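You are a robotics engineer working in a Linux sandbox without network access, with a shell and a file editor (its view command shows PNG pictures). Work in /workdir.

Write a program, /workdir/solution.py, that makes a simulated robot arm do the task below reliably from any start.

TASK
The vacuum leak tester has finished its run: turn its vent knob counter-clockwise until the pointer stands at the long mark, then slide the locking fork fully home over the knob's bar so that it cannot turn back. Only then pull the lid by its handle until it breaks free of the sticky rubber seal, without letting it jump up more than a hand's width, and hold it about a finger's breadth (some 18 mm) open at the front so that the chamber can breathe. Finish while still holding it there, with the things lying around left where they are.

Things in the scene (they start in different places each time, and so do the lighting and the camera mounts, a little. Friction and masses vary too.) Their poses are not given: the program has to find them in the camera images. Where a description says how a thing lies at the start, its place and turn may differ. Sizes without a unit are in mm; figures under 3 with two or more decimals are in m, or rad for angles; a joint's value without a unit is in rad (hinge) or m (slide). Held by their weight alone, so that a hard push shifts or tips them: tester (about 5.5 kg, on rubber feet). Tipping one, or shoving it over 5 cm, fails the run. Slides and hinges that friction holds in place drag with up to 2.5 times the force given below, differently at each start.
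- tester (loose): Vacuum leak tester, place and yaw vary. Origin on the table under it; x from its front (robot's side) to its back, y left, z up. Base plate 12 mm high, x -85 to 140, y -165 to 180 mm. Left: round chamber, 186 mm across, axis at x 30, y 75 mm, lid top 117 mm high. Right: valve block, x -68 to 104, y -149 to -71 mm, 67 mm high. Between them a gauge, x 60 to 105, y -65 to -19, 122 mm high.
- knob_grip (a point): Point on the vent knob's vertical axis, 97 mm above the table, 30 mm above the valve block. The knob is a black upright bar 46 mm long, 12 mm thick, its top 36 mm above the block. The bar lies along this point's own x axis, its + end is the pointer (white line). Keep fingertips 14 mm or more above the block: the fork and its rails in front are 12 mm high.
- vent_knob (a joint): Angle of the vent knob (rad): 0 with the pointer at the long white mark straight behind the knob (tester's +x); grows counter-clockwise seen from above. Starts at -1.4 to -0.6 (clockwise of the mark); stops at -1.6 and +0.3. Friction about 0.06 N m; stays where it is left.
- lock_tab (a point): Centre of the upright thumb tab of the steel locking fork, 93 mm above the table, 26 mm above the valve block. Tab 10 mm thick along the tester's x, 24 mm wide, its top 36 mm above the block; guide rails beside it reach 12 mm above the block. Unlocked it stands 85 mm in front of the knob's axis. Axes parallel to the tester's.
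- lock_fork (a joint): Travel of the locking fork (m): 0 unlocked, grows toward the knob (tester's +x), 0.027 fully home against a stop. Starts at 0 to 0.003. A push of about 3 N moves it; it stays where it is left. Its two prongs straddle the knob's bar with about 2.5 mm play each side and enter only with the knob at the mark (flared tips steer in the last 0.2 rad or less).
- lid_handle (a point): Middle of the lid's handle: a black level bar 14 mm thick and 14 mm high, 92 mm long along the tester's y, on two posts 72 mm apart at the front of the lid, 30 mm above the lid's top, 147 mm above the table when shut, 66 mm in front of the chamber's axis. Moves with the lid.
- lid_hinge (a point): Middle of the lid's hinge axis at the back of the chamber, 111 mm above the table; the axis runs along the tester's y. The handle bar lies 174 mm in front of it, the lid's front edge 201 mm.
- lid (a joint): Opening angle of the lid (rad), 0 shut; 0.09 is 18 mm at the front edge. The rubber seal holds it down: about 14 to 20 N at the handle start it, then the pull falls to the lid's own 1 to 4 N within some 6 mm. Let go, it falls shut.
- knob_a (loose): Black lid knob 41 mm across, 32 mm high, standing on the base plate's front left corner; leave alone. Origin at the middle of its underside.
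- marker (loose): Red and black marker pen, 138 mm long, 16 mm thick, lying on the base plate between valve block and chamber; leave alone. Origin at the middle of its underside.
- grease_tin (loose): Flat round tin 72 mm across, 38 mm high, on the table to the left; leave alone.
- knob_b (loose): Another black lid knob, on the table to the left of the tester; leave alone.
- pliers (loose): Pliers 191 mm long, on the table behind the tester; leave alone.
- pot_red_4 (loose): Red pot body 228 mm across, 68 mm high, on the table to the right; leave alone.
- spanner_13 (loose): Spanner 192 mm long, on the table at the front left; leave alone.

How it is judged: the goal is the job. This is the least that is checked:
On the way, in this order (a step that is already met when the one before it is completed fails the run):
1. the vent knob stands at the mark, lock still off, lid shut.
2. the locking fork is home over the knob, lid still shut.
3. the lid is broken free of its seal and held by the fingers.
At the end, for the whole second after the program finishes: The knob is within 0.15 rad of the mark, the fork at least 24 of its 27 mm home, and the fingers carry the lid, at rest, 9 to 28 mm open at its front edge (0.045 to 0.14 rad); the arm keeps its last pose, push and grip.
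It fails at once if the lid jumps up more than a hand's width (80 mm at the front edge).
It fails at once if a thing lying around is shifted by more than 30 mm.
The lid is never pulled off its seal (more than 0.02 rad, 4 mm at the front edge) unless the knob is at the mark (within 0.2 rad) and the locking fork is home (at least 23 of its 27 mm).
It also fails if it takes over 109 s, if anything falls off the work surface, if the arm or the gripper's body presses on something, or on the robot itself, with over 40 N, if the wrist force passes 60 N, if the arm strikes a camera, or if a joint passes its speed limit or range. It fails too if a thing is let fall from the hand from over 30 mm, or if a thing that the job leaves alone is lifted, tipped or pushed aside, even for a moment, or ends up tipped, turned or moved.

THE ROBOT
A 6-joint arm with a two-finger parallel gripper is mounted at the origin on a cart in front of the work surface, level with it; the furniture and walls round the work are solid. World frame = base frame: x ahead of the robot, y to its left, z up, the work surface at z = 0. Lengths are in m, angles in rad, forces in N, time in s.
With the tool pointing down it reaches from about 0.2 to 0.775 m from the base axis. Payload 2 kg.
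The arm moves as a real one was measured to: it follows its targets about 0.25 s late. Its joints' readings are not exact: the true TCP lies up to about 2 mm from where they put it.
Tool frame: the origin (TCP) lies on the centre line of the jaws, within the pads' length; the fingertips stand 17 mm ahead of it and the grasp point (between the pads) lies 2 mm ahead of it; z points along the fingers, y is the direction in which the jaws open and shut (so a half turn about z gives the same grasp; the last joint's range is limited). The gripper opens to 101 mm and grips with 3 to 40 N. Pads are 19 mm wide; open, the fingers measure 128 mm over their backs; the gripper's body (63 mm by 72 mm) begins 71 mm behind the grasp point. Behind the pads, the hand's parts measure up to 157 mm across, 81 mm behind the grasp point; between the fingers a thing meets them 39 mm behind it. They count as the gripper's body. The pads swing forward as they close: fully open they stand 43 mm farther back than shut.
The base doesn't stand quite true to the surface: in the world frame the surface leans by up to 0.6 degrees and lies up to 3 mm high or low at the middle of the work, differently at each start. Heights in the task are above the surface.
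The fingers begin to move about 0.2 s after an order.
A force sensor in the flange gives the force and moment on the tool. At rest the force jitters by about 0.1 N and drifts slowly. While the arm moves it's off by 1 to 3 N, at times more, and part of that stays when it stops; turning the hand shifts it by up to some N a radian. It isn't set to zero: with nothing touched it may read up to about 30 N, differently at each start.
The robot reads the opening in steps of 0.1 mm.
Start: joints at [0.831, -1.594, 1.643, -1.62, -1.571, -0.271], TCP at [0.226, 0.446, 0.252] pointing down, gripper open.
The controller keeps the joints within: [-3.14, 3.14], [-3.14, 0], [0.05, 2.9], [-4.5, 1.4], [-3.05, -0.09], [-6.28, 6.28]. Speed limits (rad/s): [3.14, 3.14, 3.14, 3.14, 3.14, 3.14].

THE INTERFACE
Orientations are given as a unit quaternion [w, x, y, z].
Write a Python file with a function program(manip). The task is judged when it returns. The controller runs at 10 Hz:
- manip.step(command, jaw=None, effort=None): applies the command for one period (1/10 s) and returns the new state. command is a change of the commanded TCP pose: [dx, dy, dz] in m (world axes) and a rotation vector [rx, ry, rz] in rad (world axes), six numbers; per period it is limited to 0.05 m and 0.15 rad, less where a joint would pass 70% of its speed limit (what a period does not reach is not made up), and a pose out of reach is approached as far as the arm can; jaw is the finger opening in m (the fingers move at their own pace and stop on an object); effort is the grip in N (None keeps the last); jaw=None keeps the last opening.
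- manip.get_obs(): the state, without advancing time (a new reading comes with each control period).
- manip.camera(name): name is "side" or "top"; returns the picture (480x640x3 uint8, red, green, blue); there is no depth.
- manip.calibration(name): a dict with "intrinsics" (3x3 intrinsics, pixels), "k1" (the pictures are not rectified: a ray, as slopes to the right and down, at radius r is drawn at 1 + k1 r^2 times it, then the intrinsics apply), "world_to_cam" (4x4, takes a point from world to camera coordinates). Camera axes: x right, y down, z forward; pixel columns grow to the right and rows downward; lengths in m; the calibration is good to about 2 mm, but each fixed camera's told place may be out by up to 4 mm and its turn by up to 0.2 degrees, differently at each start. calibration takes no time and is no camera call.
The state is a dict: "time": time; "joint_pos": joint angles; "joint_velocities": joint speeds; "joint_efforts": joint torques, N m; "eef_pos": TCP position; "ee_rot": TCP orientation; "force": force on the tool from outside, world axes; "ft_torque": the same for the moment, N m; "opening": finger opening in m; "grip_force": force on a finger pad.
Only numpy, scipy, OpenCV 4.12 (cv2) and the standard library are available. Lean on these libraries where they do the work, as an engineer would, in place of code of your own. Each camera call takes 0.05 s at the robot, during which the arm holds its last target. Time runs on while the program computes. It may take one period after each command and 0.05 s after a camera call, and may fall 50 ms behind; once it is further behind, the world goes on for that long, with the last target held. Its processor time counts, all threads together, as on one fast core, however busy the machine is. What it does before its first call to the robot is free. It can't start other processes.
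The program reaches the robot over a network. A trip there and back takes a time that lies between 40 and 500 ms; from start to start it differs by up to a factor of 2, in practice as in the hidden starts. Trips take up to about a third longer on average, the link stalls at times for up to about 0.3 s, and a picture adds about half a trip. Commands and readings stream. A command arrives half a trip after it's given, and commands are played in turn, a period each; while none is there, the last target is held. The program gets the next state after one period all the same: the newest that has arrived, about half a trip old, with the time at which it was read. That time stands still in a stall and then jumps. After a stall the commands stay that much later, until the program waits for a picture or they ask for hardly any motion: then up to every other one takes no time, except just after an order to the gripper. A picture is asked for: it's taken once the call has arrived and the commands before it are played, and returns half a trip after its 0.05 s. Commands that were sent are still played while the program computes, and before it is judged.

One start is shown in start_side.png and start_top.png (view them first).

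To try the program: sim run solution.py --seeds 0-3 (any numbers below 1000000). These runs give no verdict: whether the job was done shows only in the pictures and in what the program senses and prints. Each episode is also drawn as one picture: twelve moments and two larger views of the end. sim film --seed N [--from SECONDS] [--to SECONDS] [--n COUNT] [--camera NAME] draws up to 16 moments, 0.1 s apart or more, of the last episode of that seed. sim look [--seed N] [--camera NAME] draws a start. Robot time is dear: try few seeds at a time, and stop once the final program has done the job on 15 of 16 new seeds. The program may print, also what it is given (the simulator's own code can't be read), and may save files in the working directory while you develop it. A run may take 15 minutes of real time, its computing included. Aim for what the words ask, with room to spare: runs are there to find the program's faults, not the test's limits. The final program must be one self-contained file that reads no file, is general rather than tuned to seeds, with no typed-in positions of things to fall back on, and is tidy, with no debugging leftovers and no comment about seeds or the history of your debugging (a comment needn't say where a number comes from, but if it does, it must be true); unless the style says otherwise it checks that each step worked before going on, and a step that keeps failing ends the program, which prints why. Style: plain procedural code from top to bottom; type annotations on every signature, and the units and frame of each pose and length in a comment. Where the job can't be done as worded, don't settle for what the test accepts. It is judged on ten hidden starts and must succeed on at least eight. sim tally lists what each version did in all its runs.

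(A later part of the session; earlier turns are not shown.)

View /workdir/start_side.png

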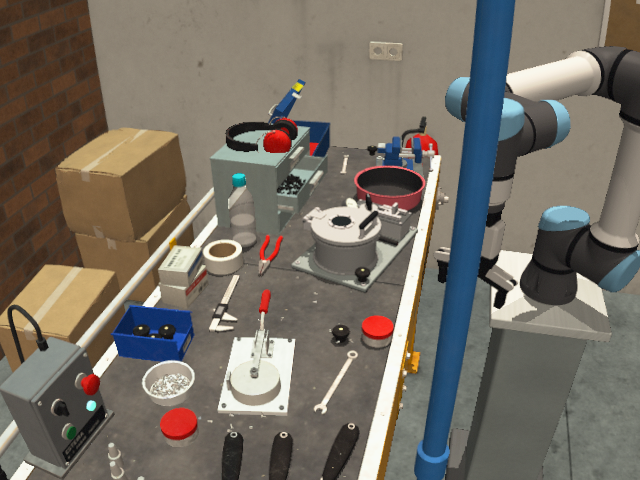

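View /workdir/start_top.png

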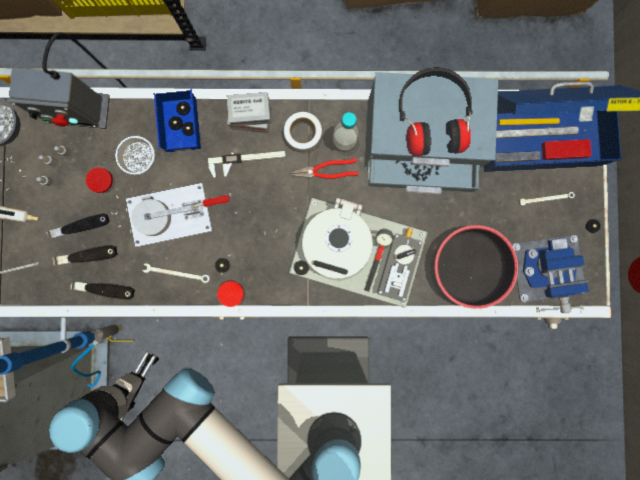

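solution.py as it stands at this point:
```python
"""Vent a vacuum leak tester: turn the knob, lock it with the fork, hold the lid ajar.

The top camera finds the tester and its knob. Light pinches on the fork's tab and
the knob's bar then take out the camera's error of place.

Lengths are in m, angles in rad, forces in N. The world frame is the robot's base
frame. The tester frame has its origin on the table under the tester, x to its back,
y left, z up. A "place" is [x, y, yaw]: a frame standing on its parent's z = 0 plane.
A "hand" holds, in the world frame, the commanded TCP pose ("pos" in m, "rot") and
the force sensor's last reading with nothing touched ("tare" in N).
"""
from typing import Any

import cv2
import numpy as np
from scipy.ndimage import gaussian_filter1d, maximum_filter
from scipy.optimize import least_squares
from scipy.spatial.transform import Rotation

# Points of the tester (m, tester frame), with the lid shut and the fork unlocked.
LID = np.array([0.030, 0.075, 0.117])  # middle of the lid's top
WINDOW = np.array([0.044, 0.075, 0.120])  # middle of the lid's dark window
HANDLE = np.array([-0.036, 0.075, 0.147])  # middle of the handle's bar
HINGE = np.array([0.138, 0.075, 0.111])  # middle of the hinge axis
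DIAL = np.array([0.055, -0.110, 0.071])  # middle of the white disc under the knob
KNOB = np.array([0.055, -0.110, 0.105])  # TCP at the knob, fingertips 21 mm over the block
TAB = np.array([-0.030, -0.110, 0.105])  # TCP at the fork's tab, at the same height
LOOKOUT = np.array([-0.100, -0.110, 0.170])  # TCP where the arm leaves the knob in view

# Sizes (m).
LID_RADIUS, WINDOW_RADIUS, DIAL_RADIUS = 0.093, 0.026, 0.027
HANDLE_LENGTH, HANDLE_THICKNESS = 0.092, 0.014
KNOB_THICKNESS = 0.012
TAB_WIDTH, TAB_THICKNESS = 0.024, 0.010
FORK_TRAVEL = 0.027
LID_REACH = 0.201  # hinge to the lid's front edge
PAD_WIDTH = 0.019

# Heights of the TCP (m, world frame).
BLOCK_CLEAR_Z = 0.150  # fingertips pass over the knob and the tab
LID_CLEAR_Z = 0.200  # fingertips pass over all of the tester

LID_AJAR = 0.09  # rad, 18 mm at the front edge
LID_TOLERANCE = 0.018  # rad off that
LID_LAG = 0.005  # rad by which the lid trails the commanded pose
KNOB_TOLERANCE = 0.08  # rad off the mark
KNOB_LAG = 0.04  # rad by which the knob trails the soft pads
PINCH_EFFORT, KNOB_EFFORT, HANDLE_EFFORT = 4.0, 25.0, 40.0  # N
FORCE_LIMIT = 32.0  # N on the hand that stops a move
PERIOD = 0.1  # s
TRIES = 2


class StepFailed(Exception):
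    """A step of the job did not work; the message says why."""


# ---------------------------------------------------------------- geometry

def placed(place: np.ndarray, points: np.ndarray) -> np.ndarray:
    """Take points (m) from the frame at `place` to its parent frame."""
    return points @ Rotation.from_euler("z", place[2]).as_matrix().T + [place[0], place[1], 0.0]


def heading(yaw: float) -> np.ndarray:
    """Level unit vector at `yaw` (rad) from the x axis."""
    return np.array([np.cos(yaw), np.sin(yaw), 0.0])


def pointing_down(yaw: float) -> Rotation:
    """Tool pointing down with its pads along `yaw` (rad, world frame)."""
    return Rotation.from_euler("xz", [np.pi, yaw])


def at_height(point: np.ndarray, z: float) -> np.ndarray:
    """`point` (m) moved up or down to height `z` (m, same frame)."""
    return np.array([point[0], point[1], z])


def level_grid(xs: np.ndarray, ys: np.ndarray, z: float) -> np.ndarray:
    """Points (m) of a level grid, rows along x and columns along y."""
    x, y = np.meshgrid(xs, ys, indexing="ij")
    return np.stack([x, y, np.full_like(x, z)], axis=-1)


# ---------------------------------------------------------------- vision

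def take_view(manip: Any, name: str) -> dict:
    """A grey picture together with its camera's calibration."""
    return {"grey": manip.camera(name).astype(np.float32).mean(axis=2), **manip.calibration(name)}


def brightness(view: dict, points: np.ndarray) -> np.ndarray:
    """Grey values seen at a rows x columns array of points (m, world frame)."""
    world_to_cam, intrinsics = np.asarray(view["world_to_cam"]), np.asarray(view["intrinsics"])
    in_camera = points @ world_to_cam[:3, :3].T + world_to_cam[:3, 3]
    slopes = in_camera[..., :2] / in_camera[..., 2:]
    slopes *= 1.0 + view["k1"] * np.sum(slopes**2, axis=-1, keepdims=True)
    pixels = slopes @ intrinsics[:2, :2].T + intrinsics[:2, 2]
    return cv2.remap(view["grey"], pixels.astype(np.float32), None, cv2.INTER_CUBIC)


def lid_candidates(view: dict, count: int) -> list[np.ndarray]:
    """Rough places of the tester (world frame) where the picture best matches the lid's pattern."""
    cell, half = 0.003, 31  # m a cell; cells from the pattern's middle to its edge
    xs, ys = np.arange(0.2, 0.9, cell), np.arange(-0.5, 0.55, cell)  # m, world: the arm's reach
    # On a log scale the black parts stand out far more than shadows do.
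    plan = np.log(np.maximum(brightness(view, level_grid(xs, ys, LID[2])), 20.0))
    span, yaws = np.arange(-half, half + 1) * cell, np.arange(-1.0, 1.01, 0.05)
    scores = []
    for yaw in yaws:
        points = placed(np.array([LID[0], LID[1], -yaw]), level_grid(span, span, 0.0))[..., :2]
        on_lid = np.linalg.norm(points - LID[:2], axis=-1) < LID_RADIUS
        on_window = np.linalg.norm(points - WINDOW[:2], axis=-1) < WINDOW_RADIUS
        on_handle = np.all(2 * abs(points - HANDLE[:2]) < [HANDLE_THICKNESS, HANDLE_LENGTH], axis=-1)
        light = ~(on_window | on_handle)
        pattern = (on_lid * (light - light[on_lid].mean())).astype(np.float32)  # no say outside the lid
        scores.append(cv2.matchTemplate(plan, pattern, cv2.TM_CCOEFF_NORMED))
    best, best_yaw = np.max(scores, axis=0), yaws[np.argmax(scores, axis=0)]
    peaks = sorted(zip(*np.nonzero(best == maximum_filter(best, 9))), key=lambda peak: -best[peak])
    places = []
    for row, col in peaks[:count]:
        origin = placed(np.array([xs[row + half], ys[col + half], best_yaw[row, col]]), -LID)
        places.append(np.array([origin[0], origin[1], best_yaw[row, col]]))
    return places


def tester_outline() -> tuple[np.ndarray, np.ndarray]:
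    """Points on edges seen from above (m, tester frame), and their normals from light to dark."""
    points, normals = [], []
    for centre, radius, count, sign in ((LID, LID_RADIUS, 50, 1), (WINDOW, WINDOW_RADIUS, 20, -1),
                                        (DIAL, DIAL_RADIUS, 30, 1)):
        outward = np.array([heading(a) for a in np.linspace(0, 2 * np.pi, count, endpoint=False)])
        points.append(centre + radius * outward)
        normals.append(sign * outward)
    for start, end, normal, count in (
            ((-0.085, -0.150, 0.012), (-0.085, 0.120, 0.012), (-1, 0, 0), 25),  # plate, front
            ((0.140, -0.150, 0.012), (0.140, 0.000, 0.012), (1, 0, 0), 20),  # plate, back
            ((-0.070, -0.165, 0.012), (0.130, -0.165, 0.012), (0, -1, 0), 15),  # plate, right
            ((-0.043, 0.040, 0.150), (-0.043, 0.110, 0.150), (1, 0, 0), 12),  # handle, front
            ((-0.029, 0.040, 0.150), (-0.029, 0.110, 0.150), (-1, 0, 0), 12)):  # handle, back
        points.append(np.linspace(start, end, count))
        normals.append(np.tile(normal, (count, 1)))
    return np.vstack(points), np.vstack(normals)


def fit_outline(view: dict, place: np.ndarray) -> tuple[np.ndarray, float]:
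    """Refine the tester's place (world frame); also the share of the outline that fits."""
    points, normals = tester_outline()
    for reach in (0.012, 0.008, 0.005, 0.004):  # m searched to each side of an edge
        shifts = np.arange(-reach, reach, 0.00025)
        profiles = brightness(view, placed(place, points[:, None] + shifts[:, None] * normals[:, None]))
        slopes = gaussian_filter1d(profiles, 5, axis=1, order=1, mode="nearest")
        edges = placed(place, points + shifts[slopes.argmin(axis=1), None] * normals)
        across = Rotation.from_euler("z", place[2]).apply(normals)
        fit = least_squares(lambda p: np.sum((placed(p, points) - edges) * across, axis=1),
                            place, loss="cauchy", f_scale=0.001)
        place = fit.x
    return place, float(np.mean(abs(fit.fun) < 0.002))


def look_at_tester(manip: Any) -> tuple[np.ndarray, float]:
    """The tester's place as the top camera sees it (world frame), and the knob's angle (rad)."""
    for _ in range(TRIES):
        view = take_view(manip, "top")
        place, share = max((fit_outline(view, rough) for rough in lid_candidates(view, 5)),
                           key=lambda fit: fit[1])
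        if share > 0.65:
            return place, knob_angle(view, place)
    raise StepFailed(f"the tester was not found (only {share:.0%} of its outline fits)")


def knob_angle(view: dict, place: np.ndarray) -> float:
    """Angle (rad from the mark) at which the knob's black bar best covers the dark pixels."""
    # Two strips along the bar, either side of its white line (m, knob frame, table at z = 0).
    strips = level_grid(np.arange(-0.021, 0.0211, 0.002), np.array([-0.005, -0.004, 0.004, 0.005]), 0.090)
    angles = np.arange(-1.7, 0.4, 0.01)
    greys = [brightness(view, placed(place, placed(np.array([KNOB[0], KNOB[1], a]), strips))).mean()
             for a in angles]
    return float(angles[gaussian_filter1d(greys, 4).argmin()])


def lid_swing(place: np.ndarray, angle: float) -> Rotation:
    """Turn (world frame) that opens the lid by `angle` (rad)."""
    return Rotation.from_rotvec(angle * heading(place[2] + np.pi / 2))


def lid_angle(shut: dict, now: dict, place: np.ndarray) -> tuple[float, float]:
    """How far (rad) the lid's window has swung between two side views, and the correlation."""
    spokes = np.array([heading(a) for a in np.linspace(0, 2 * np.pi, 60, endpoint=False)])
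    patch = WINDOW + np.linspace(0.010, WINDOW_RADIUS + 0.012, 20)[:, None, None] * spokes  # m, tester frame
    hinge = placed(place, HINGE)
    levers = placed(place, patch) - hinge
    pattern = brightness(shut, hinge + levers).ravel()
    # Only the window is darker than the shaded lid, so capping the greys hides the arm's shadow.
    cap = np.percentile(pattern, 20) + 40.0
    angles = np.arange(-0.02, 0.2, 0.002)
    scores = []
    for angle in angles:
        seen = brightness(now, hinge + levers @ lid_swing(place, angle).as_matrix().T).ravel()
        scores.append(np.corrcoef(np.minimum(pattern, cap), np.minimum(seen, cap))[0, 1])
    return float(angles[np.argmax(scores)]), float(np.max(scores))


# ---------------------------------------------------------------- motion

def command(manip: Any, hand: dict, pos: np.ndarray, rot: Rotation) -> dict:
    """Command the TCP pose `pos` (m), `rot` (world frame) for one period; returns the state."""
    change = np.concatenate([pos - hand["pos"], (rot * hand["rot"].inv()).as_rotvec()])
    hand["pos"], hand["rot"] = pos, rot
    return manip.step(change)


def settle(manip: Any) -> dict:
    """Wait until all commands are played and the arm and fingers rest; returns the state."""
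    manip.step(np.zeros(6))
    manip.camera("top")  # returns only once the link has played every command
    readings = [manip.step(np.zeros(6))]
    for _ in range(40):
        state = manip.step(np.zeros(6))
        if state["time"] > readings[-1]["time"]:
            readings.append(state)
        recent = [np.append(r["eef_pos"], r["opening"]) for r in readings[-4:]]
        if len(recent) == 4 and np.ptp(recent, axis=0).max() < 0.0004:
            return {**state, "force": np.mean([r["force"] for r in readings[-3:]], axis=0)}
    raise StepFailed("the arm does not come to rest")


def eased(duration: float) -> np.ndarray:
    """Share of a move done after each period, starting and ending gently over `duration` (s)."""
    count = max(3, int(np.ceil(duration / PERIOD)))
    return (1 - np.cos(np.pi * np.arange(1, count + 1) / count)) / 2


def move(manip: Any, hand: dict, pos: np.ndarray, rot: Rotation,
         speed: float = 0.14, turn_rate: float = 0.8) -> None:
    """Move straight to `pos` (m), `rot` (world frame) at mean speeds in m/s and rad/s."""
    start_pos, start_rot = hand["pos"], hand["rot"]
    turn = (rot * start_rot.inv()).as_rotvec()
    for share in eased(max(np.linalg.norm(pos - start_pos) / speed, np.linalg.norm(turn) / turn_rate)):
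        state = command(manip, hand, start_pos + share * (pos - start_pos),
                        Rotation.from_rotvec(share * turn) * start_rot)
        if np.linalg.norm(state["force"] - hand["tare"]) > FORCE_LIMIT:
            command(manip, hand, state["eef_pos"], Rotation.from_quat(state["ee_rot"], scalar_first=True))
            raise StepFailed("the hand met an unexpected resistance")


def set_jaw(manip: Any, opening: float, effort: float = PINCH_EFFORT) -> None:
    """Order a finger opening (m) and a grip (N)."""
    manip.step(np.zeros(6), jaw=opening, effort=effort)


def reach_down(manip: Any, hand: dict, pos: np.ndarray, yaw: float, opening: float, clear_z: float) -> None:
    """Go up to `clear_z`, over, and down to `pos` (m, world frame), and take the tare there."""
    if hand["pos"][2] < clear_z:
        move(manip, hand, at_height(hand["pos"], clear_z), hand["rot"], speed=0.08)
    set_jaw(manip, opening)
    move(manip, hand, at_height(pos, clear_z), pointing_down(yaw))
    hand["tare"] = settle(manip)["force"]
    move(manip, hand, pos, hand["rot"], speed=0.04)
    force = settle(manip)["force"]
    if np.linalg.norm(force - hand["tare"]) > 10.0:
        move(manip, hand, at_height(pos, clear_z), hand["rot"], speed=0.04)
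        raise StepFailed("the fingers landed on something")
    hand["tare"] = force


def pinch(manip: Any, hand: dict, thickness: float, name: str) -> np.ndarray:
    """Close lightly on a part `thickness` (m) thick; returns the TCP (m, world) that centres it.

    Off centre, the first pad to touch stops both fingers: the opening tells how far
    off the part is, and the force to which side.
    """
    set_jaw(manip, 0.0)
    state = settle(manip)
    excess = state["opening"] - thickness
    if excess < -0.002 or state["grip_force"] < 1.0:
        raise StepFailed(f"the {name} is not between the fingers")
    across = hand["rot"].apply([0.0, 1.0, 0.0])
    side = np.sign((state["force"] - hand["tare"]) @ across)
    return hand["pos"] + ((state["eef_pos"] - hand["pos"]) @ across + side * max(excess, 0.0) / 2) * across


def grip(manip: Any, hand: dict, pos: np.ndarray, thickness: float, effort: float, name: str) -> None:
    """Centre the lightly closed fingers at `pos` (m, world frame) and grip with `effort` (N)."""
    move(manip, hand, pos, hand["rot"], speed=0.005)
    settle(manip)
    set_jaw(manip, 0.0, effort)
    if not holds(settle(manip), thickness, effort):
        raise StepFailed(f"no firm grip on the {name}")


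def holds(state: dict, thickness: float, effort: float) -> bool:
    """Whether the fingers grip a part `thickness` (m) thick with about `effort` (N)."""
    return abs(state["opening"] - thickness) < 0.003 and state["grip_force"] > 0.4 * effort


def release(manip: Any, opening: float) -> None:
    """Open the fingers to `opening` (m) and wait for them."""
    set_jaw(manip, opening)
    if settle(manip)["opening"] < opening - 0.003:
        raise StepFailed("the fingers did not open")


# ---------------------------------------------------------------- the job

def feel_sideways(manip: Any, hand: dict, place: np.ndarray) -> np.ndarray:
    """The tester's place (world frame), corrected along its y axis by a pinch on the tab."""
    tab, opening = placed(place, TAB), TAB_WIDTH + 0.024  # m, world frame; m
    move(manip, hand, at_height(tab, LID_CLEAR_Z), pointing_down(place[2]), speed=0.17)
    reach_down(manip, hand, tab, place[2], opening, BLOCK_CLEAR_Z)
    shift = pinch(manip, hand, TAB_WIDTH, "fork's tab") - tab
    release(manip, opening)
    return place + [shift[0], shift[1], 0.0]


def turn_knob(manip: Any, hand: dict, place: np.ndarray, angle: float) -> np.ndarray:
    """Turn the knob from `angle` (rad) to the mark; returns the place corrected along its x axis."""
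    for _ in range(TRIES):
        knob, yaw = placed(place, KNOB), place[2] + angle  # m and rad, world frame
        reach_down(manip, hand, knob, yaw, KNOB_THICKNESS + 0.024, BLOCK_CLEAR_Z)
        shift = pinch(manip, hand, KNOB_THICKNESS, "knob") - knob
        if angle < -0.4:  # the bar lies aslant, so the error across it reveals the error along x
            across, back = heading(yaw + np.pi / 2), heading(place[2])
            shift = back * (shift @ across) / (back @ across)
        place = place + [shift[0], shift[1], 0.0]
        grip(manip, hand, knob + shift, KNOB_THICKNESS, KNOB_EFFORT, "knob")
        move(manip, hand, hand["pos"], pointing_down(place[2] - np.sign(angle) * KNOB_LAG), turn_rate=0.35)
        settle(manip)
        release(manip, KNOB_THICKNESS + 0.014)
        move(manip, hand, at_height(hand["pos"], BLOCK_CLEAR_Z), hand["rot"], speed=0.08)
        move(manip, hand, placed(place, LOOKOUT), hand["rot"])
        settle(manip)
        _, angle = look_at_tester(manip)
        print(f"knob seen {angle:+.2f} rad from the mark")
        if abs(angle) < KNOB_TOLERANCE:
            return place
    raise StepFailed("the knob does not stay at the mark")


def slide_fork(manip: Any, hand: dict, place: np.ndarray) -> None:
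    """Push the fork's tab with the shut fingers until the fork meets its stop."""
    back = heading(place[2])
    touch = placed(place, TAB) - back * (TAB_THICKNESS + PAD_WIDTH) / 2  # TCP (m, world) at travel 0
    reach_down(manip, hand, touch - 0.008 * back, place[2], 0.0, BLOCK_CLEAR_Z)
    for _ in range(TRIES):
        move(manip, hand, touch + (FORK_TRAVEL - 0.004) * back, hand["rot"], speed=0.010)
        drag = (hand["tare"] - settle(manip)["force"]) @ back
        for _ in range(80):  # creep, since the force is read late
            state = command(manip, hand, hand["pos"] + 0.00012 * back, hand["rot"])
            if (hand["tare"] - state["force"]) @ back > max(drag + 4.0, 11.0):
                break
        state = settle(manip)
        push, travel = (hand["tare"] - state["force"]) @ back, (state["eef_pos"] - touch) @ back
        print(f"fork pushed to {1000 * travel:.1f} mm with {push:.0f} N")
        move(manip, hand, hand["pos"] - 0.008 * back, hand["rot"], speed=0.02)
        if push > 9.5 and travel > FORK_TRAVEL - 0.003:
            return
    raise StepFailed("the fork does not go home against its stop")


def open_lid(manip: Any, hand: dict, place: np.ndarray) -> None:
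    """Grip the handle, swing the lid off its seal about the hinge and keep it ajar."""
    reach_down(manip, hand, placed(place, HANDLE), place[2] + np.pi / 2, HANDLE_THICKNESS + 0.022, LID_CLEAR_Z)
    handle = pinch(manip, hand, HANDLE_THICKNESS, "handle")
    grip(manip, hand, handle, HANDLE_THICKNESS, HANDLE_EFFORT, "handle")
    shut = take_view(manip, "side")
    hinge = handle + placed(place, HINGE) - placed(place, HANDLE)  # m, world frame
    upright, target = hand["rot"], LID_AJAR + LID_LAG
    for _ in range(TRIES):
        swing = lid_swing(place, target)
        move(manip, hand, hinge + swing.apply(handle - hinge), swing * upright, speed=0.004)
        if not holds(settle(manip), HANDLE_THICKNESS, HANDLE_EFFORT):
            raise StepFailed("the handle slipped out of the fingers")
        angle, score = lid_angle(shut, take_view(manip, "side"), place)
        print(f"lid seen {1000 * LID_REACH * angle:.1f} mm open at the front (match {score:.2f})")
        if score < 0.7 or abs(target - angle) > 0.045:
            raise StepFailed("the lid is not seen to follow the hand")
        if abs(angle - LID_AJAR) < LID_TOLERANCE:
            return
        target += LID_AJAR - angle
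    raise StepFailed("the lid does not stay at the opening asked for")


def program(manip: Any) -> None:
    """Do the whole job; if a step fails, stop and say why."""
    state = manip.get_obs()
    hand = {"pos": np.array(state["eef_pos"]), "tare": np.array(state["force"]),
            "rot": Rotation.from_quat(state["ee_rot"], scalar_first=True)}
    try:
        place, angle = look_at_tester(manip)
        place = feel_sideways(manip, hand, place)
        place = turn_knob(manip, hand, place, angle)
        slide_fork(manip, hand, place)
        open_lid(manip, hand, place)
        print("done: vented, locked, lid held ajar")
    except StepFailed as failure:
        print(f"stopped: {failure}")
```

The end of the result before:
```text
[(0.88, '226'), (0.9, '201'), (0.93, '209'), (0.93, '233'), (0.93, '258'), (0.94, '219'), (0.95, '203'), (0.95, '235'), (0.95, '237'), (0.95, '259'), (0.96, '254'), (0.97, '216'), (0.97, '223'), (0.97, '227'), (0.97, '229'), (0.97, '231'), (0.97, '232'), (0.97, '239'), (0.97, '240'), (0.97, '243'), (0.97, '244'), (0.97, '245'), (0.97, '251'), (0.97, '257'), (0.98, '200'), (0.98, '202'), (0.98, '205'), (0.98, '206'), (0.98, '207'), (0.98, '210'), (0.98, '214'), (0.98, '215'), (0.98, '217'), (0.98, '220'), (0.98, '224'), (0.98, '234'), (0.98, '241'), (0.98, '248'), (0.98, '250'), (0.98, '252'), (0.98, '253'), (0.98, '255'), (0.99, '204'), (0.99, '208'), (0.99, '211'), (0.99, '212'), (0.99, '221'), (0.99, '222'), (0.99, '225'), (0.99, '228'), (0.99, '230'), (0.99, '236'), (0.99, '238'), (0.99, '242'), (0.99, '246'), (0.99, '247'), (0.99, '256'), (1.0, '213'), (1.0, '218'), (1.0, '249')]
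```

```bash
cd /workdir; sed -i 's/^KNOB_TOLERANCE = 0.08 /KNOB_TOLERANCE = 0.10 /; s/if share > 0.65:/if share > 0.7:/' solution.py
python - <<'E'
s=open('solution.py').read()
s=s.replace('''    hinge = placed(place, HINGE)
''','''    hinge = placed(place, HINGE)  # m, world frame
''').replace('''HANDLE_THICKNESS, "handle")
    grip''','''HANDLE_THICKNESS, "handle")  # m, world frame
    grip''').replace('''LID_AJAR + LID_LAG
''','''LID_AJAR + LID_LAG  # world frame; rad
''').replace('''# Sizes (m).''','''# Sizes (m). The window's and the dial's, and their places, are measured from pictures.''')
open('solution.py','w').write(s)
E
sed -n '175,400p' solution.py; sim run solution.py --seeds 106 | grep -v drawn;  sim run solution.py --seeds 300-307 | grep -v drawn
```

```text
    # Two strips along the bar, either side of its white line (m, knob frame, table at z = 0).
    strips = level_grid(np.arange(-0.021, 0.0211, 0.002), np.array([-0.005, -0.004, 0.004, 0.005]), 0.090)
    angles = np.arange(-1.7, 0.4, 0.01)
    greys = [brightness(view, placed(place, placed(np.array([KNOB[0], KNOB[1], a]), strips))).mean()
             for a in angles]
    return float(angles[gaussian_filter1d(greys, 4).argmin()])


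def lid_swing(place: np.ndarray, angle: float) -> Rotation:
    """Turn (world frame) that opens the lid by `angle` (rad)."""
    return Rotation.from_rotvec(angle * heading(place[2] + np.pi / 2))


def lid_angle(shut: dict, now: dict, place: np.ndarray) -> tuple[float, float]:
    """How far (rad) the lid's window has swung between two side views, and the correlation."""
    spokes = np.array([heading(a) for a in np.linspace(0, 2 * np.pi, 60, endpoint=False)])
    patch = WINDOW + np.linspace(0.010, WINDOW_RADIUS + 0.012, 20)[:, None, None] * spokes  # m, tester frame
    hinge = placed(place, HINGE)  # m, world frame
    levers = placed(place, patch) - hinge
    pattern = brightness(shut, hinge + levers).ravel()
    # Only the window is darker than the shaded lid, so capping the greys hides the arm's shadow.
    cap = np.percentile(pattern, 20) + 40.0
    angles = np.arange(-0.02, 0.2, 0.002)
    scores = []
    for angle in angles:
        seen = brightness(now, hinge + levers @ lid_swing(place, angle).as_matrix().T).ravel()
        scores.append(np.corrcoef(np.minimum(pattern, cap), np.minimum(seen, cap))[0, 1])
    return float(angles[np.argmax(scores)]), float(np.max(scores))


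# ---------------------------------------------------------------- motion

def command(manip: Any, hand: dict, pos: np.ndarray, rot: Rotation) -> dict:
    """Command the TCP pose `pos` (m), `rot` (world frame) for one period; returns the state."""
    change = np.concatenate([pos - hand["pos"], (rot * hand["rot"].inv()).as_rotvec()])
    hand["pos"], hand["rot"] = pos, rot
    return manip.step(change)


def settle(manip: Any) -> dict:
    """Wait until all commands are played and the arm and fingers rest; returns the state."""
    manip.step(np.zeros(6))
    manip.camera("top")  # returns only once the link has played every command
    readings = [manip.step(np.zeros(6))]
    for _ in range(40):
        state = manip.step(np.zeros(6))
        if state["time"] > readings[-1]["time"]:
            readings.append(state)
        recent = [np.append(r["eef_pos"], r["opening"]) for r in readings[-4:]]
        if len(recent) == 4 and np.ptp(recent, axis=0).max() < 0.0004:
            return {**state, "force": np.mean([r["force"] for r in readings[-3:]], axis=0)}
    raise StepFailed("the arm does not come to rest")


def eased(duration: float) -> np.ndarray:
    """Share of a move done after each period, starting and ending gently over `duration` (s)."""
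    count = max(3, int(np.ceil(duration / PERIOD)))
    return (1 - np.cos(np.pi * np.arange(1, count + 1) / count)) / 2


def move(manip: Any, hand: dict, pos: np.ndarray, rot: Rotation,
         speed: float = 0.14, turn_rate: float = 0.8) -> None:
    """Move straight to `pos` (m), `rot` (world frame) at mean speeds in m/s and rad/s."""
    start_pos, start_rot = hand["pos"], hand["rot"]
    turn = (rot * start_rot.inv()).as_rotvec()
    for share in eased(max(np.linalg.norm(pos - start_pos) / speed, np.linalg.norm(turn) / turn_rate)):
        state = command(manip, hand, start_pos + share * (pos - start_pos),
                        Rotation.from_rotvec(share * turn) * start_rot)
        if np.linalg.norm(state["force"] - hand["tare"]) > FORCE_LIMIT:
            command(manip, hand, state["eef_pos"], Rotation.from_quat(state["ee_rot"], scalar_first=True))
            raise StepFailed("the hand met an unexpected resistance")


def set_jaw(manip: Any, opening: float, effort: float = PINCH_EFFORT) -> None:
    """Order a finger opening (m) and a grip (N)."""
    manip.step(np.zeros(6), jaw=opening, effort=effort)


def reach_down(manip: Any, hand: dict, pos: np.ndarray, yaw: float, opening: float, clear_z: float) -> None:
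    """Go up to `clear_z`, over, and down to `pos` (m, world frame), and take the tare there."""
    if hand["pos"][2] < clear_z:
        move(manip, hand, at_height(hand["pos"], clear_z), hand["rot"], speed=0.08)
    set_jaw(manip, opening)
    move(manip, hand, at_height(pos, clear_z), pointing_down(yaw))
    hand["tare"] = settle(manip)["force"]
    move(manip, hand, pos, hand["rot"], speed=0.04)
    force = settle(manip)["force"]
    if np.linalg.norm(force - hand["tare"]) > 10.0:
        move(manip, hand, at_height(pos, clear_z), hand["rot"], speed=0.04)
        raise StepFailed("the fingers landed on something")
    hand["tare"] = force


def pinch(manip: Any, hand: dict, thickness: float, name: str) -> np.ndarray:
    """Close lightly on a part `thickness` (m) thick; returns the TCP (m, world) that centres it.

    Off centre, the first pad to touch stops both fingers: the opening tells how far
    off the part is, and the force to which side.
    """
    set_jaw(manip, 0.0)
    state = settle(manip)
    excess = state["opening"] - thickness
    if excess < -0.002 or state["grip_force"] < 1.0:
        raise StepFailed(f"the {name} is not between the fingers")
    across = hand["rot"].apply([0.0, 1.0, 0.0])
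    side = np.sign((state["force"] - hand["tare"]) @ across)
    return hand["pos"] + ((state["eef_pos"] - hand["pos"]) @ across + side * max(excess, 0.0) / 2) * across


def grip(manip: Any, hand: dict, pos: np.ndarray, thickness: float, effort: float, name: str) -> None:
    """Centre the lightly closed fingers at `pos` (m, world frame) and grip with `effort` (N)."""
    move(manip, hand, pos, hand["rot"], speed=0.005)
    settle(manip)
    set_jaw(manip, 0.0, effort)
    if not holds(settle(manip), thickness, effort):
        raise StepFailed(f"no firm grip on the {name}")


def holds(state: dict, thickness: float, effort: float) -> bool:
    """Whether the fingers grip a part `thickness` (m) thick with about `effort` (N)."""
    return abs(state["opening"] - thickness) < 0.003 and state["grip_force"] > 0.4 * effort


def release(manip: Any, opening: float) -> None:
    """Open the fingers to `opening` (m) and wait for them."""
    set_jaw(manip, opening)
    if settle(manip)["opening"] < opening - 0.003:
        raise StepFailed("the fingers did not open")


# ---------------------------------------------------------------- the job

def feel_sideways(manip: Any, hand: dict, place: np.ndarray) -> np.ndarray:
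    """The tester's place (world frame), corrected along its y axis by a pinch on the tab."""
    tab, opening = placed(place, TAB), TAB_WIDTH + 0.024  # m, world frame; m
    move(manip, hand, at_height(tab, LID_CLEAR_Z), pointing_down(place[2]), speed=0.17)
    reach_down(manip, hand, tab, place[2], opening, BLOCK_CLEAR_Z)
    shift = pinch(manip, hand, TAB_WIDTH, "fork's tab") - tab
    release(manip, opening)
    return place + [shift[0], shift[1], 0.0]


def turn_knob(manip: Any, hand: dict, place: np.ndarray, angle: float) -> np.ndarray:
    """Turn the knob from `angle` (rad) to the mark; returns the place corrected along its x axis."""
    for _ in range(TRIES):
        knob, yaw = placed(place, KNOB), place[2] + angle  # m and rad, world frame
        reach_down(manip, hand, knob, yaw, KNOB_THICKNESS + 0.024, BLOCK_CLEAR_Z)
        shift = pinch(manip, hand, KNOB_THICKNESS, "knob") - knob
        if angle < -0.4:  # the bar lies aslant, so the error across it reveals the error along x
            across, back = heading(yaw + np.pi / 2), heading(place[2])
            shift = back * (shift @ across) / (back @ across)
        place = place + [shift[0], shift[1], 0.0]
        grip(manip, hand, knob + shift, KNOB_THICKNESS, KNOB_EFFORT, "knob")
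        move(manip, hand, hand["pos"], pointing_down(place[2] - np.sign(angle) * KNOB_LAG), turn_rate=0.35)
        settle(manip)
        release(manip, KNOB_THICKNESS + 0.014)
        move(manip, hand, at_height(hand["pos"], BLOCK_CLEAR_Z), hand["rot"], speed=0.08)
        move(manip, hand, placed(place, LOOKOUT), hand["rot"])
        settle(manip)
        _, angle = look_at_tester(manip)
        print(f"knob seen {angle:+.2f} rad from the mark")
        if abs(angle) < KNOB_TOLERANCE:
            return place
    raise StepFailed("the knob does not stay at the mark")


def slide_fork(manip: Any, hand: dict, place: np.ndarray) -> None:
    """Push the fork's tab with the shut fingers until the fork meets its stop."""
    back = heading(place[2])
    touch = placed(place, TAB) - back * (TAB_THICKNESS + PAD_WIDTH) / 2  # TCP (m, world) at travel 0
    reach_down(manip, hand, touch - 0.008 * back, place[2], 0.0, BLOCK_CLEAR_Z)
    for _ in range(TRIES):
        move(manip, hand, touch + (FORK_TRAVEL - 0.004) * back, hand["rot"], speed=0.010)
        drag = (hand["tare"] - settle(manip)["force"]) @ back
        for _ in range(80):  # creep, since the force is read late
            state = command(manip, hand, hand["pos"] + 0.00012 * back, hand["rot"])
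            if (hand["tare"] - state["force"]) @ back > max(drag + 4.0, 11.0):
                break
        state = settle(manip)
        push, travel = (hand["tare"] - state["force"]) @ back, (state["eef_pos"] - touch) @ back
        print(f"fork pushed to {1000 * travel:.1f} mm with {push:.0f} N")
        move(manip, hand, hand["pos"] - 0.008 * back, hand["rot"], speed=0.02)
        if push > 9.5 and travel > FORK_TRAVEL - 0.003:
            return
    raise StepFailed("the fork does not go home against its stop")


def open_lid(manip: Any, hand: dict, place: np.ndarray) -> None:
    """Grip the handle, swing the lid off its seal about the hinge and keep it ajar."""
    reach_down(manip, hand, placed(place, HANDLE), place[2] + np.pi / 2, HANDLE_THICKNESS + 0.022, LID_CLEAR_Z)
    handle = pinch(manip, hand, HANDLE_THICKNESS, "handle")  # m, world frame
    grip(manip, hand, handle, HANDLE_THICKNESS, HANDLE_EFFORT, "handle")
    shut = take_view(manip, "side")
    hinge = handle + placed(place, HINGE) - placed(place, HANDLE)  # m, world frame
    upright, target = hand["rot"], LID_AJAR + LID_LAG  # world frame; rad
    for _ in range(TRIES):
        swing = lid_swing(place, target)
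        move(manip, hand, hinge + swing.apply(handle - hinge), swing * upright, speed=0.004)
        if not holds(settle(manip), HANDLE_THICKNESS, HANDLE_EFFORT):
            raise StepFailed("the handle slipped out of the fingers")
        angle, score = lid_angle(shut, take_view(manip, "side"), place)
        print(f"lid seen {1000 * LID_REACH * angle:.1f} mm open at the front (match {score:.2f})")
        if score < 0.7 or abs(target - angle) > 0.045:
            raise StepFailed("the lid is not seen to follow the hand")
        if abs(angle - LID_AJAR) < LID_TOLERANCE:
            return
        target += LID_AJAR - angle
    raise StepFailed("the lid does not stay at the opening asked for")


def program(manip: Any) -> None:
    """Do the whole job; if a step fails, stop and say why."""
    state = manip.get_obs()
    hand = {"pos": np.array(state["eef_pos"]), "tare": np.array(state["force"]),
            "rot": Rotation.from_quat(state["ee_rot"], scalar_first=True)}
    try:
        place, angle = look_at_tester(manip)
        place = feel_sideways(manip, hand, place)
        place = turn_knob(manip, hand, place, angle)
        slide_fork(manip, hand, place)
        open_lid(manip, hand, place)
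        print("done: vented, locked, lid held ajar")
    except StepFailed as failure:
        print(f"stopped: {failure}")
seed 106: ran (56.78 s, 0.57 s of it while the program computed)
  peaks (forces smoothed over 0.04 s; joint_speed as a share of its limit): {'wrist_N': 19.6, 'joint_speed': 0.37}
  printed:
    knob seen -0.02 rad from the mark
    fork pushed to 26.4 mm with 16 N
    lid seen 17.7 mm open at the front (match 0.99)
    done: vented, locked, lid held ajar
1 run
seed 300: ran (57.1 s, 0.44 s of it while the program computed)
  peaks (forces smoothed over 0.04 s; joint_speed as a share of its limit): {'wrist_N': 18.12, 'joint_speed': 0.37}
  printed:
    knob seen +0.00 rad from the mark
    fork pushed to 26.4 mm with 16 N
    lid seen 17.7 mm open at the front (match 0.98)
    done: vented, locked, lid held ajar
seed 301: ran (63.45 s, 0.8 s of it while the program computed)
  peaks (forces smoothed over 0.04 s; joint_speed as a share of its limit): {'wrist_N': 18.84, 'joint_speed': 0.4}
  printed:
    knob seen +0.00 rad from the mark
    fork pushed to 27.0 mm with 17 N
    lid seen 18.9 mm open at the front (match 0.98)
    done: vented, locked, lid held ajar
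seed 302: ran (61.37 s, 0.43 s of it while the program computed)
  peaks (forces smoothed over 0.04 s; joint_speed as a share of its limit): {'wrist_N': 19.93, 'joint_speed': 0.36}
  printed:
    knob seen -0.01 rad from the mark
    fork pushed to 25.8 mm with 17 N
    lid seen 18.5 mm open at the front (match 0.93)
    done: vented, locked, lid held ajar
seed 303: ran (58.18 s, 0.46 s of it while the program computed)
  peaks (forces smoothed over 0.04 s; joint_speed as a share of its limit): {'wrist_N': 20.02, 'joint_speed': 0.38}
  printed:
    knob seen -0.01 rad from the mark
    fork pushed to 26.2 mm with 17 N
    lid seen 17.7 mm open at the front (match 0.98)
    done: vented, locked, lid held ajar
seed 304: ran (58.6 s, 0.72 s of it while the program computed)
  peaks (forces smoothed over 0.04 s; joint_speed as a share of its limit): {'wrist_N': 18.28, 'joint_speed': 0.39}
  printed:
    knob seen +0.00 rad from the mark
    fork pushed to 27.5 mm with 15 N
    lid seen 18.5 mm open at the front (match 0.98)
    done: vented, locked, lid held ajar
seed 305: ran (64.85 s, 0.52 s of it while the program computed)
  peaks (forces smoothed over 0.04 s; joint_speed as a share of its limit): {'wrist_N': 20.19, 'joint_speed': 0.38}
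  printed:
    knob seen +0.00 rad from the mark
    fork pushed to 27.2 mm with 17 N
    lid seen 18.5 mm open at the front (match 0.97)
    done: vented, locked, lid held ajar
seed 306: ran (59.17 s, 0.59 s of it while the program computed)
  peaks (forces smoothed over 0.04 s; joint_speed as a share of its limit): {'wrist_N': 18.68, 'joint_speed': 0.4}
  printed:
    knob seen +0.00 rad from the mark
    fork pushed to 26.5 mm with 16 N
    lid seen 17.3 mm open at the front (match 0.97)
    done: vented, locked, lid held ajar
seed 307: ran (60.86 s, 0.48 s of it while the program computed)
  peaks (forces smoothed over 0.04 s; joint_speed as a share of its limit): {'wrist_N': 19.12, 'joint_speed': 0.38}
  printed:
    knob seen +0.01 rad from the mark
    fork pushed to 26.3 mm with 17 N
    lid seen 18.1 mm open at the front (match 0.99)
    done: vented, locked, lid held ajar
8 run
```

```bash
cd /workdir; sim run solution.py --seeds 308-315 | grep -v drawn; sim tally | tail -3; python - <<'E'
import cv2,glob
for k,rg in enumerate((range(300,308),range(308,316))):
    o=[]
    for s in rg:
        im=cv2.imread(sorted(glob.glob(f'pics/film_*_{s}.png'))[-1])
        t=cv2.resize(im[835:975,230:430],(480,336),interpolation=cv2.INTER_CUBIC);d=cv2.resize(im[850:990,825:1025],(480,336),interpolation=cv2.INTER_CUBIC)
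        c=cv2.convertScaleAbs(cv2.vconcat([t,d]),alpha=1.3);cv2.putText(c,str(s),(5,20),0,.7,(0,255,255),2);o.append(c)
    cv2.imwrite(f'e{k}.png',cv2.vconcat([cv2.hconcat(o[:4]),cv2.hconcat(o[4:])]))
E
```

View /workdir/e0.png

View /workdir/e1.png

```text
seed 308: ran (61.27 s, 0.53 s of it while the program computed)
  peaks (forces smoothed over 0.04 s; joint_speed as a share of its limit): {'wrist_N': 21.01, 'joint_speed': 0.36}
  printed:
    knob seen +0.00 rad from the mark
    fork pushed to 27.0 mm with 17 N
    lid seen 16.9 mm open at the front (match 0.98)
    done: vented, locked, lid held ajar
seed 309: ran (61.48 s, 0.54 s of it while the program computed)
  peaks (forces smoothed over 0.04 s; joint_speed as a share of its limit): {'wrist_N': 19.03, 'joint_speed': 0.4}
  printed:
    knob seen +0.00 rad from the mark
    fork pushed to 26.2 mm with 16 N
    lid seen 16.5 mm open at the front (match 0.95)
    done: vented, locked, lid held ajar
seed 310: ran (59.18 s, 0.53 s of it while the program computed)
  peaks (forces smoothed over 0.04 s; joint_speed as a share of its limit): {'wrist_N': 19.54, 'joint_speed': 0.36}
  printed:
    knob seen -0.01 rad from the mark
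    fork pushed to 27.1 mm with 16 N
    lid seen 16.9 mm open at the front (match 0.98)
    done: vented, locked, lid held ajar
seed 311: ran (63.63 s, 0.49 s of it while the program computed)
  peaks (forces smoothed over 0.04 s; joint_speed as a share of its limit): {'wrist_N': 21.42, 'joint_speed': 0.39}
  printed:
    knob seen +0.02 rad from the mark
    fork pushed to 26.7 mm with 18 N
    lid seen 18.5 mm open at the front (match 0.99)
    done: vented, locked, lid held ajar
seed 312: ran (57.22 s, 0.5 s of it while the program computed)
  peaks (forces smoothed over 0.04 s; joint_speed as a share of its limit): {'wrist_N': 18.29, 'joint_speed': 0.38}
  printed:
    knob seen +0.01 rad from the mark
    fork pushed to 26.6 mm with 16 N
    lid seen 18.5 mm open at the front (match 0.93)
    done: vented, locked, lid held ajar
seed 313: ran (58.02 s, 0.51 s of it while the program computed)
  peaks (forces smoothed over 0.04 s; joint_speed as a share of its limit): {'wrist_N': 18.82, 'joint_speed': 0.39}
  printed:
    knob seen +0.00 rad from the mark
    fork pushed to 26.6 mm with 15 N
    lid seen 17.3 mm open at the front (match 0.96)
    done: vented, locked, lid held ajar
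seed 314: ran (66.88 s, 0.51 s of it while the program computed)
  peaks (forces smoothed over 0.04 s; joint_speed as a share of its limit): {'wrist_N': 23.28, 'joint_speed': 0.38}
  printed:
    knob seen -0.02 rad from the mark
    fork pushed to 27.3 mm with 18 N
    lid seen 18.5 mm open at the front (match 0.92)
    done: vented, locked, lid held ajar
seed 315: ran (60.24 s, 0.59 s of it while the program computed)
  peaks (forces smoothed over 0.04 s; joint_speed as a share of its limit): {'wrist_N': 20.64, 'joint_speed': 0.37}
  printed:
    knob seen +0.03 rad from the mark
    fork pushed to 26.4 mm with 17 N
    lid seen 16.9 mm open at the front (match 0.95)
    done: vented, locked, lid held ajar
8 run
version 5, dev.py: 5 runs, on seeds 1-5; peak wrist force 21 N, highest fall 0 mm, largest shift of a thing to be left alone 0 mm
version 6, solution.py: 16 runs, on seeds 100-115; peak wrist force 23 N, highest fall 0 mm, largest shift of a thing to be left alone 0 mm
version 7, solution.py as it stands: 17 runs, on seeds 106,300-315; peak wrist force 23 N, highest fall 0 mm, largest shift of a thing to be left alone 0 mm
```

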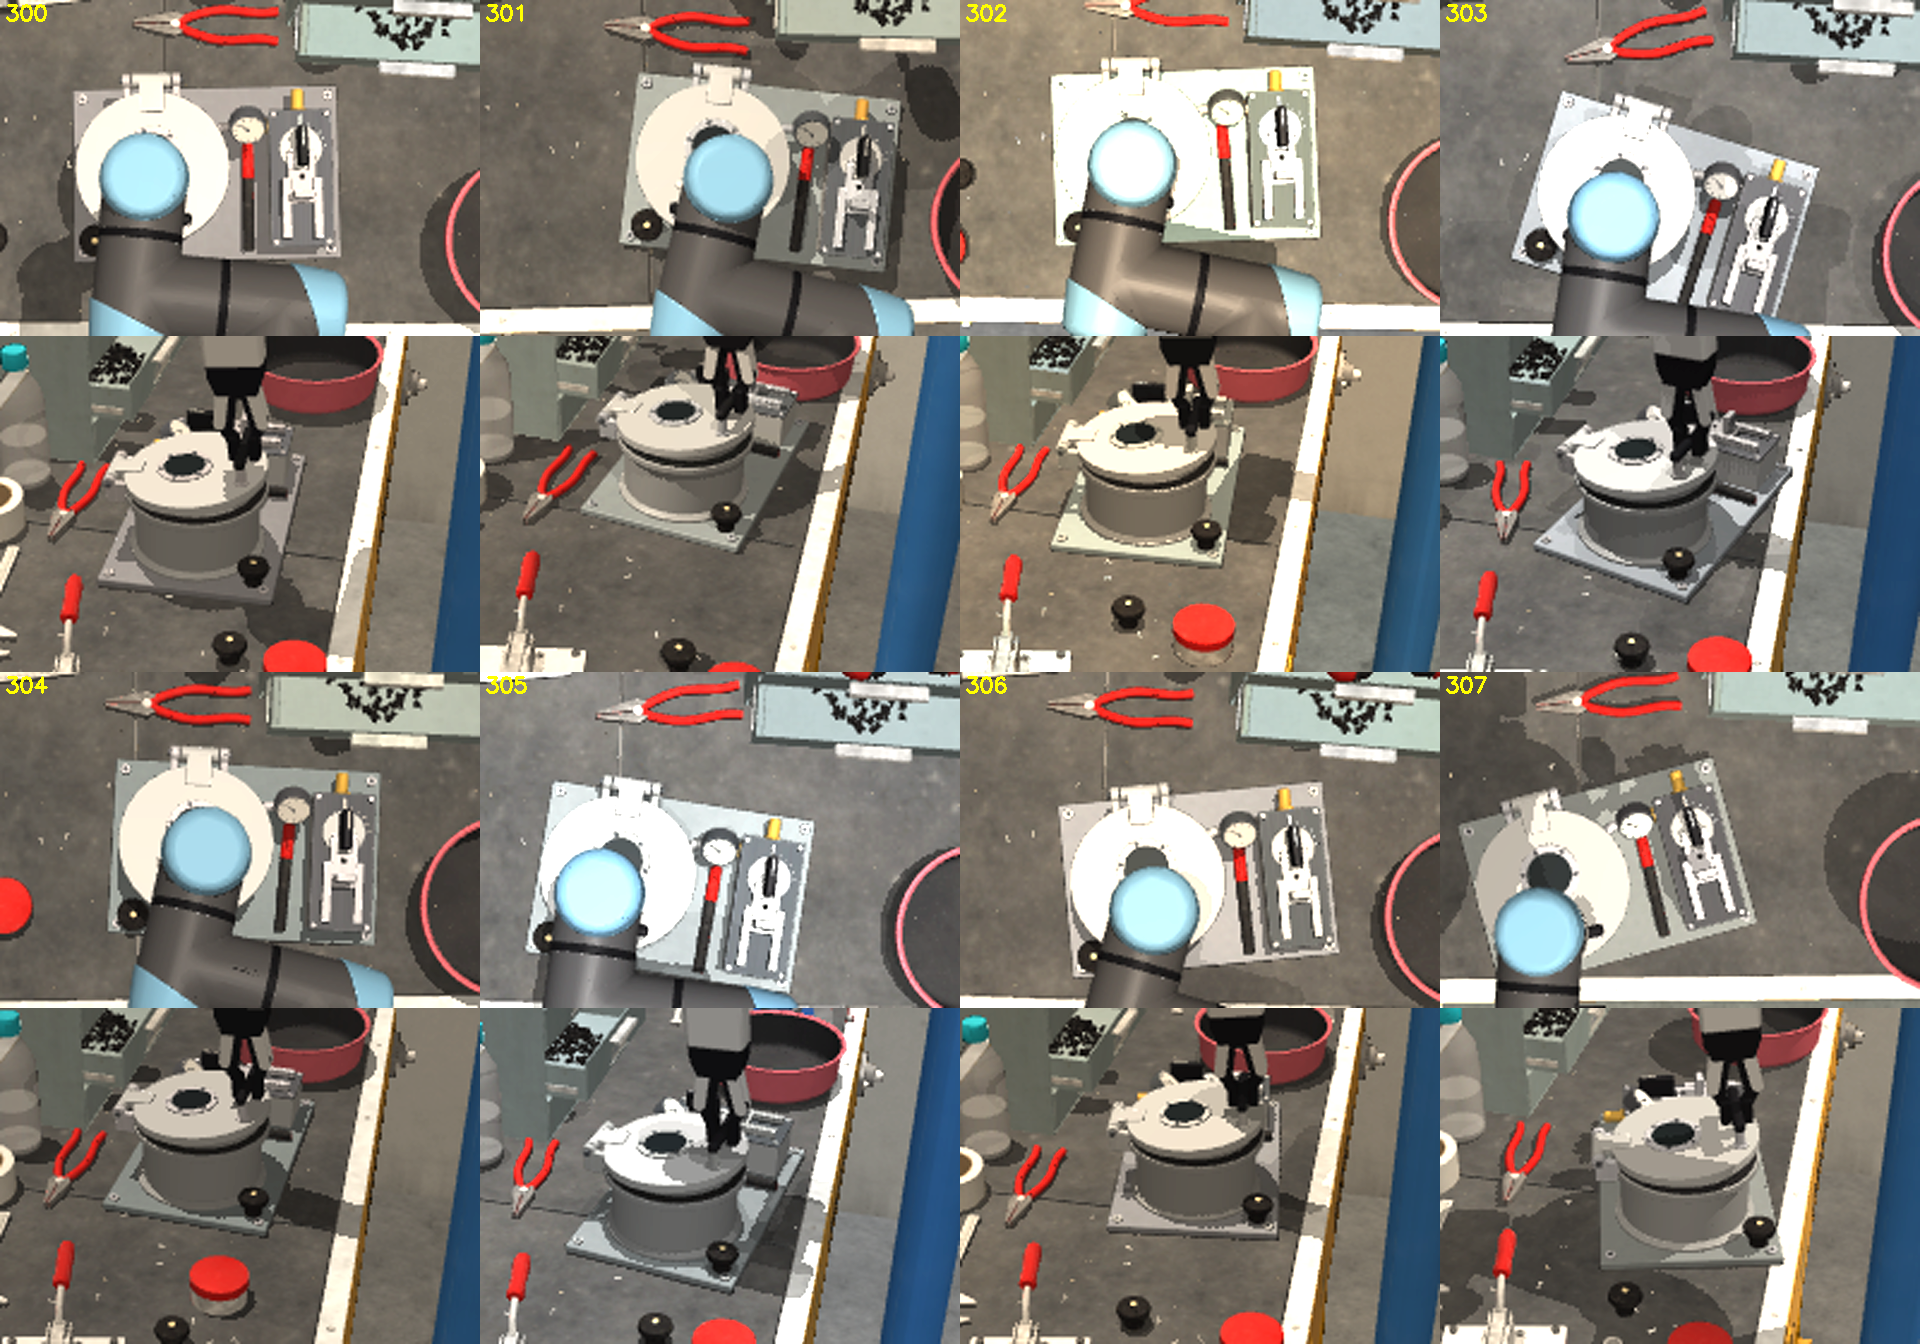

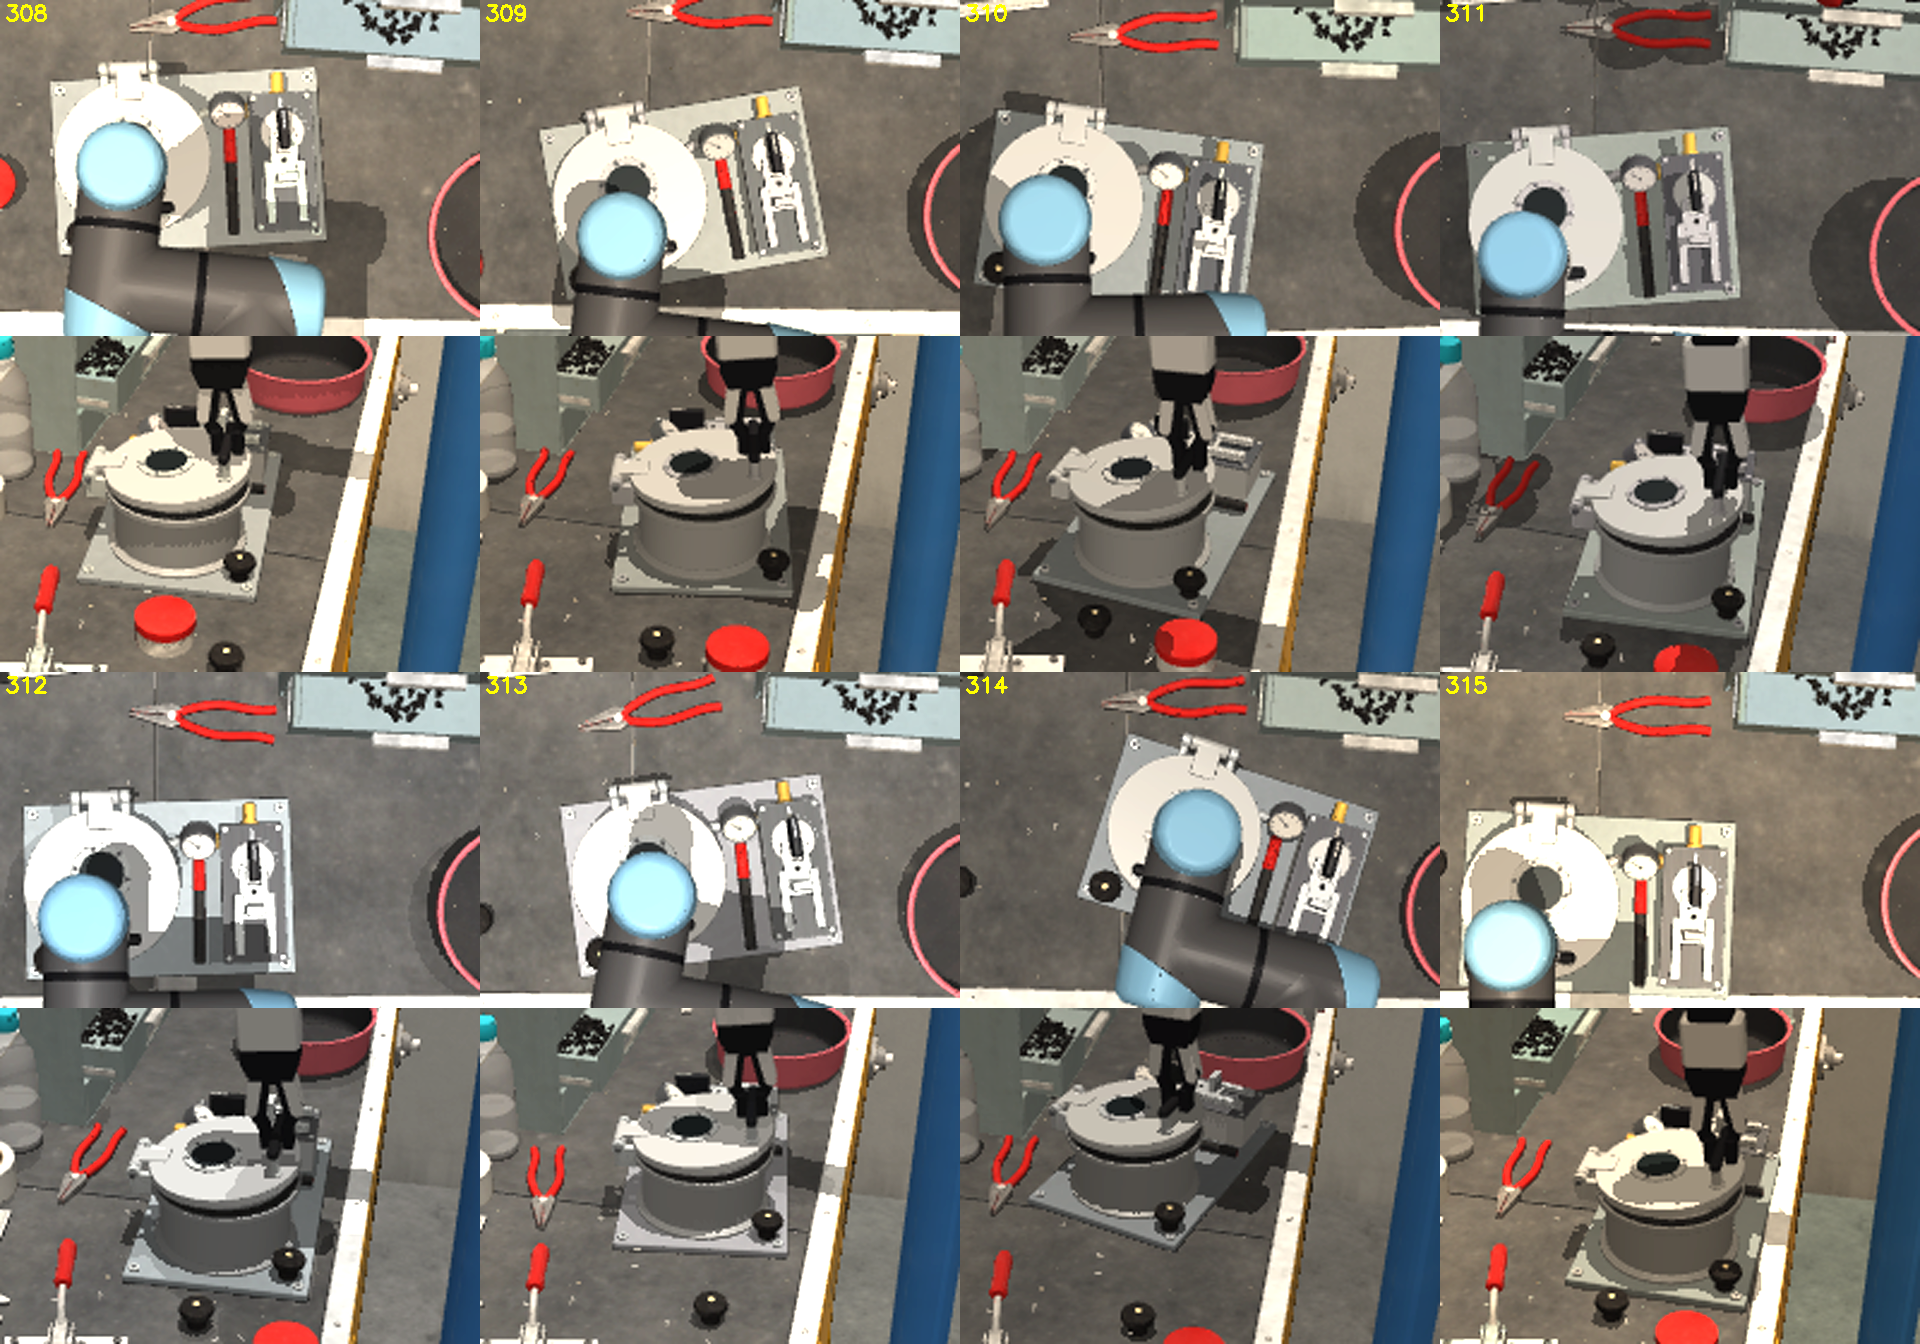

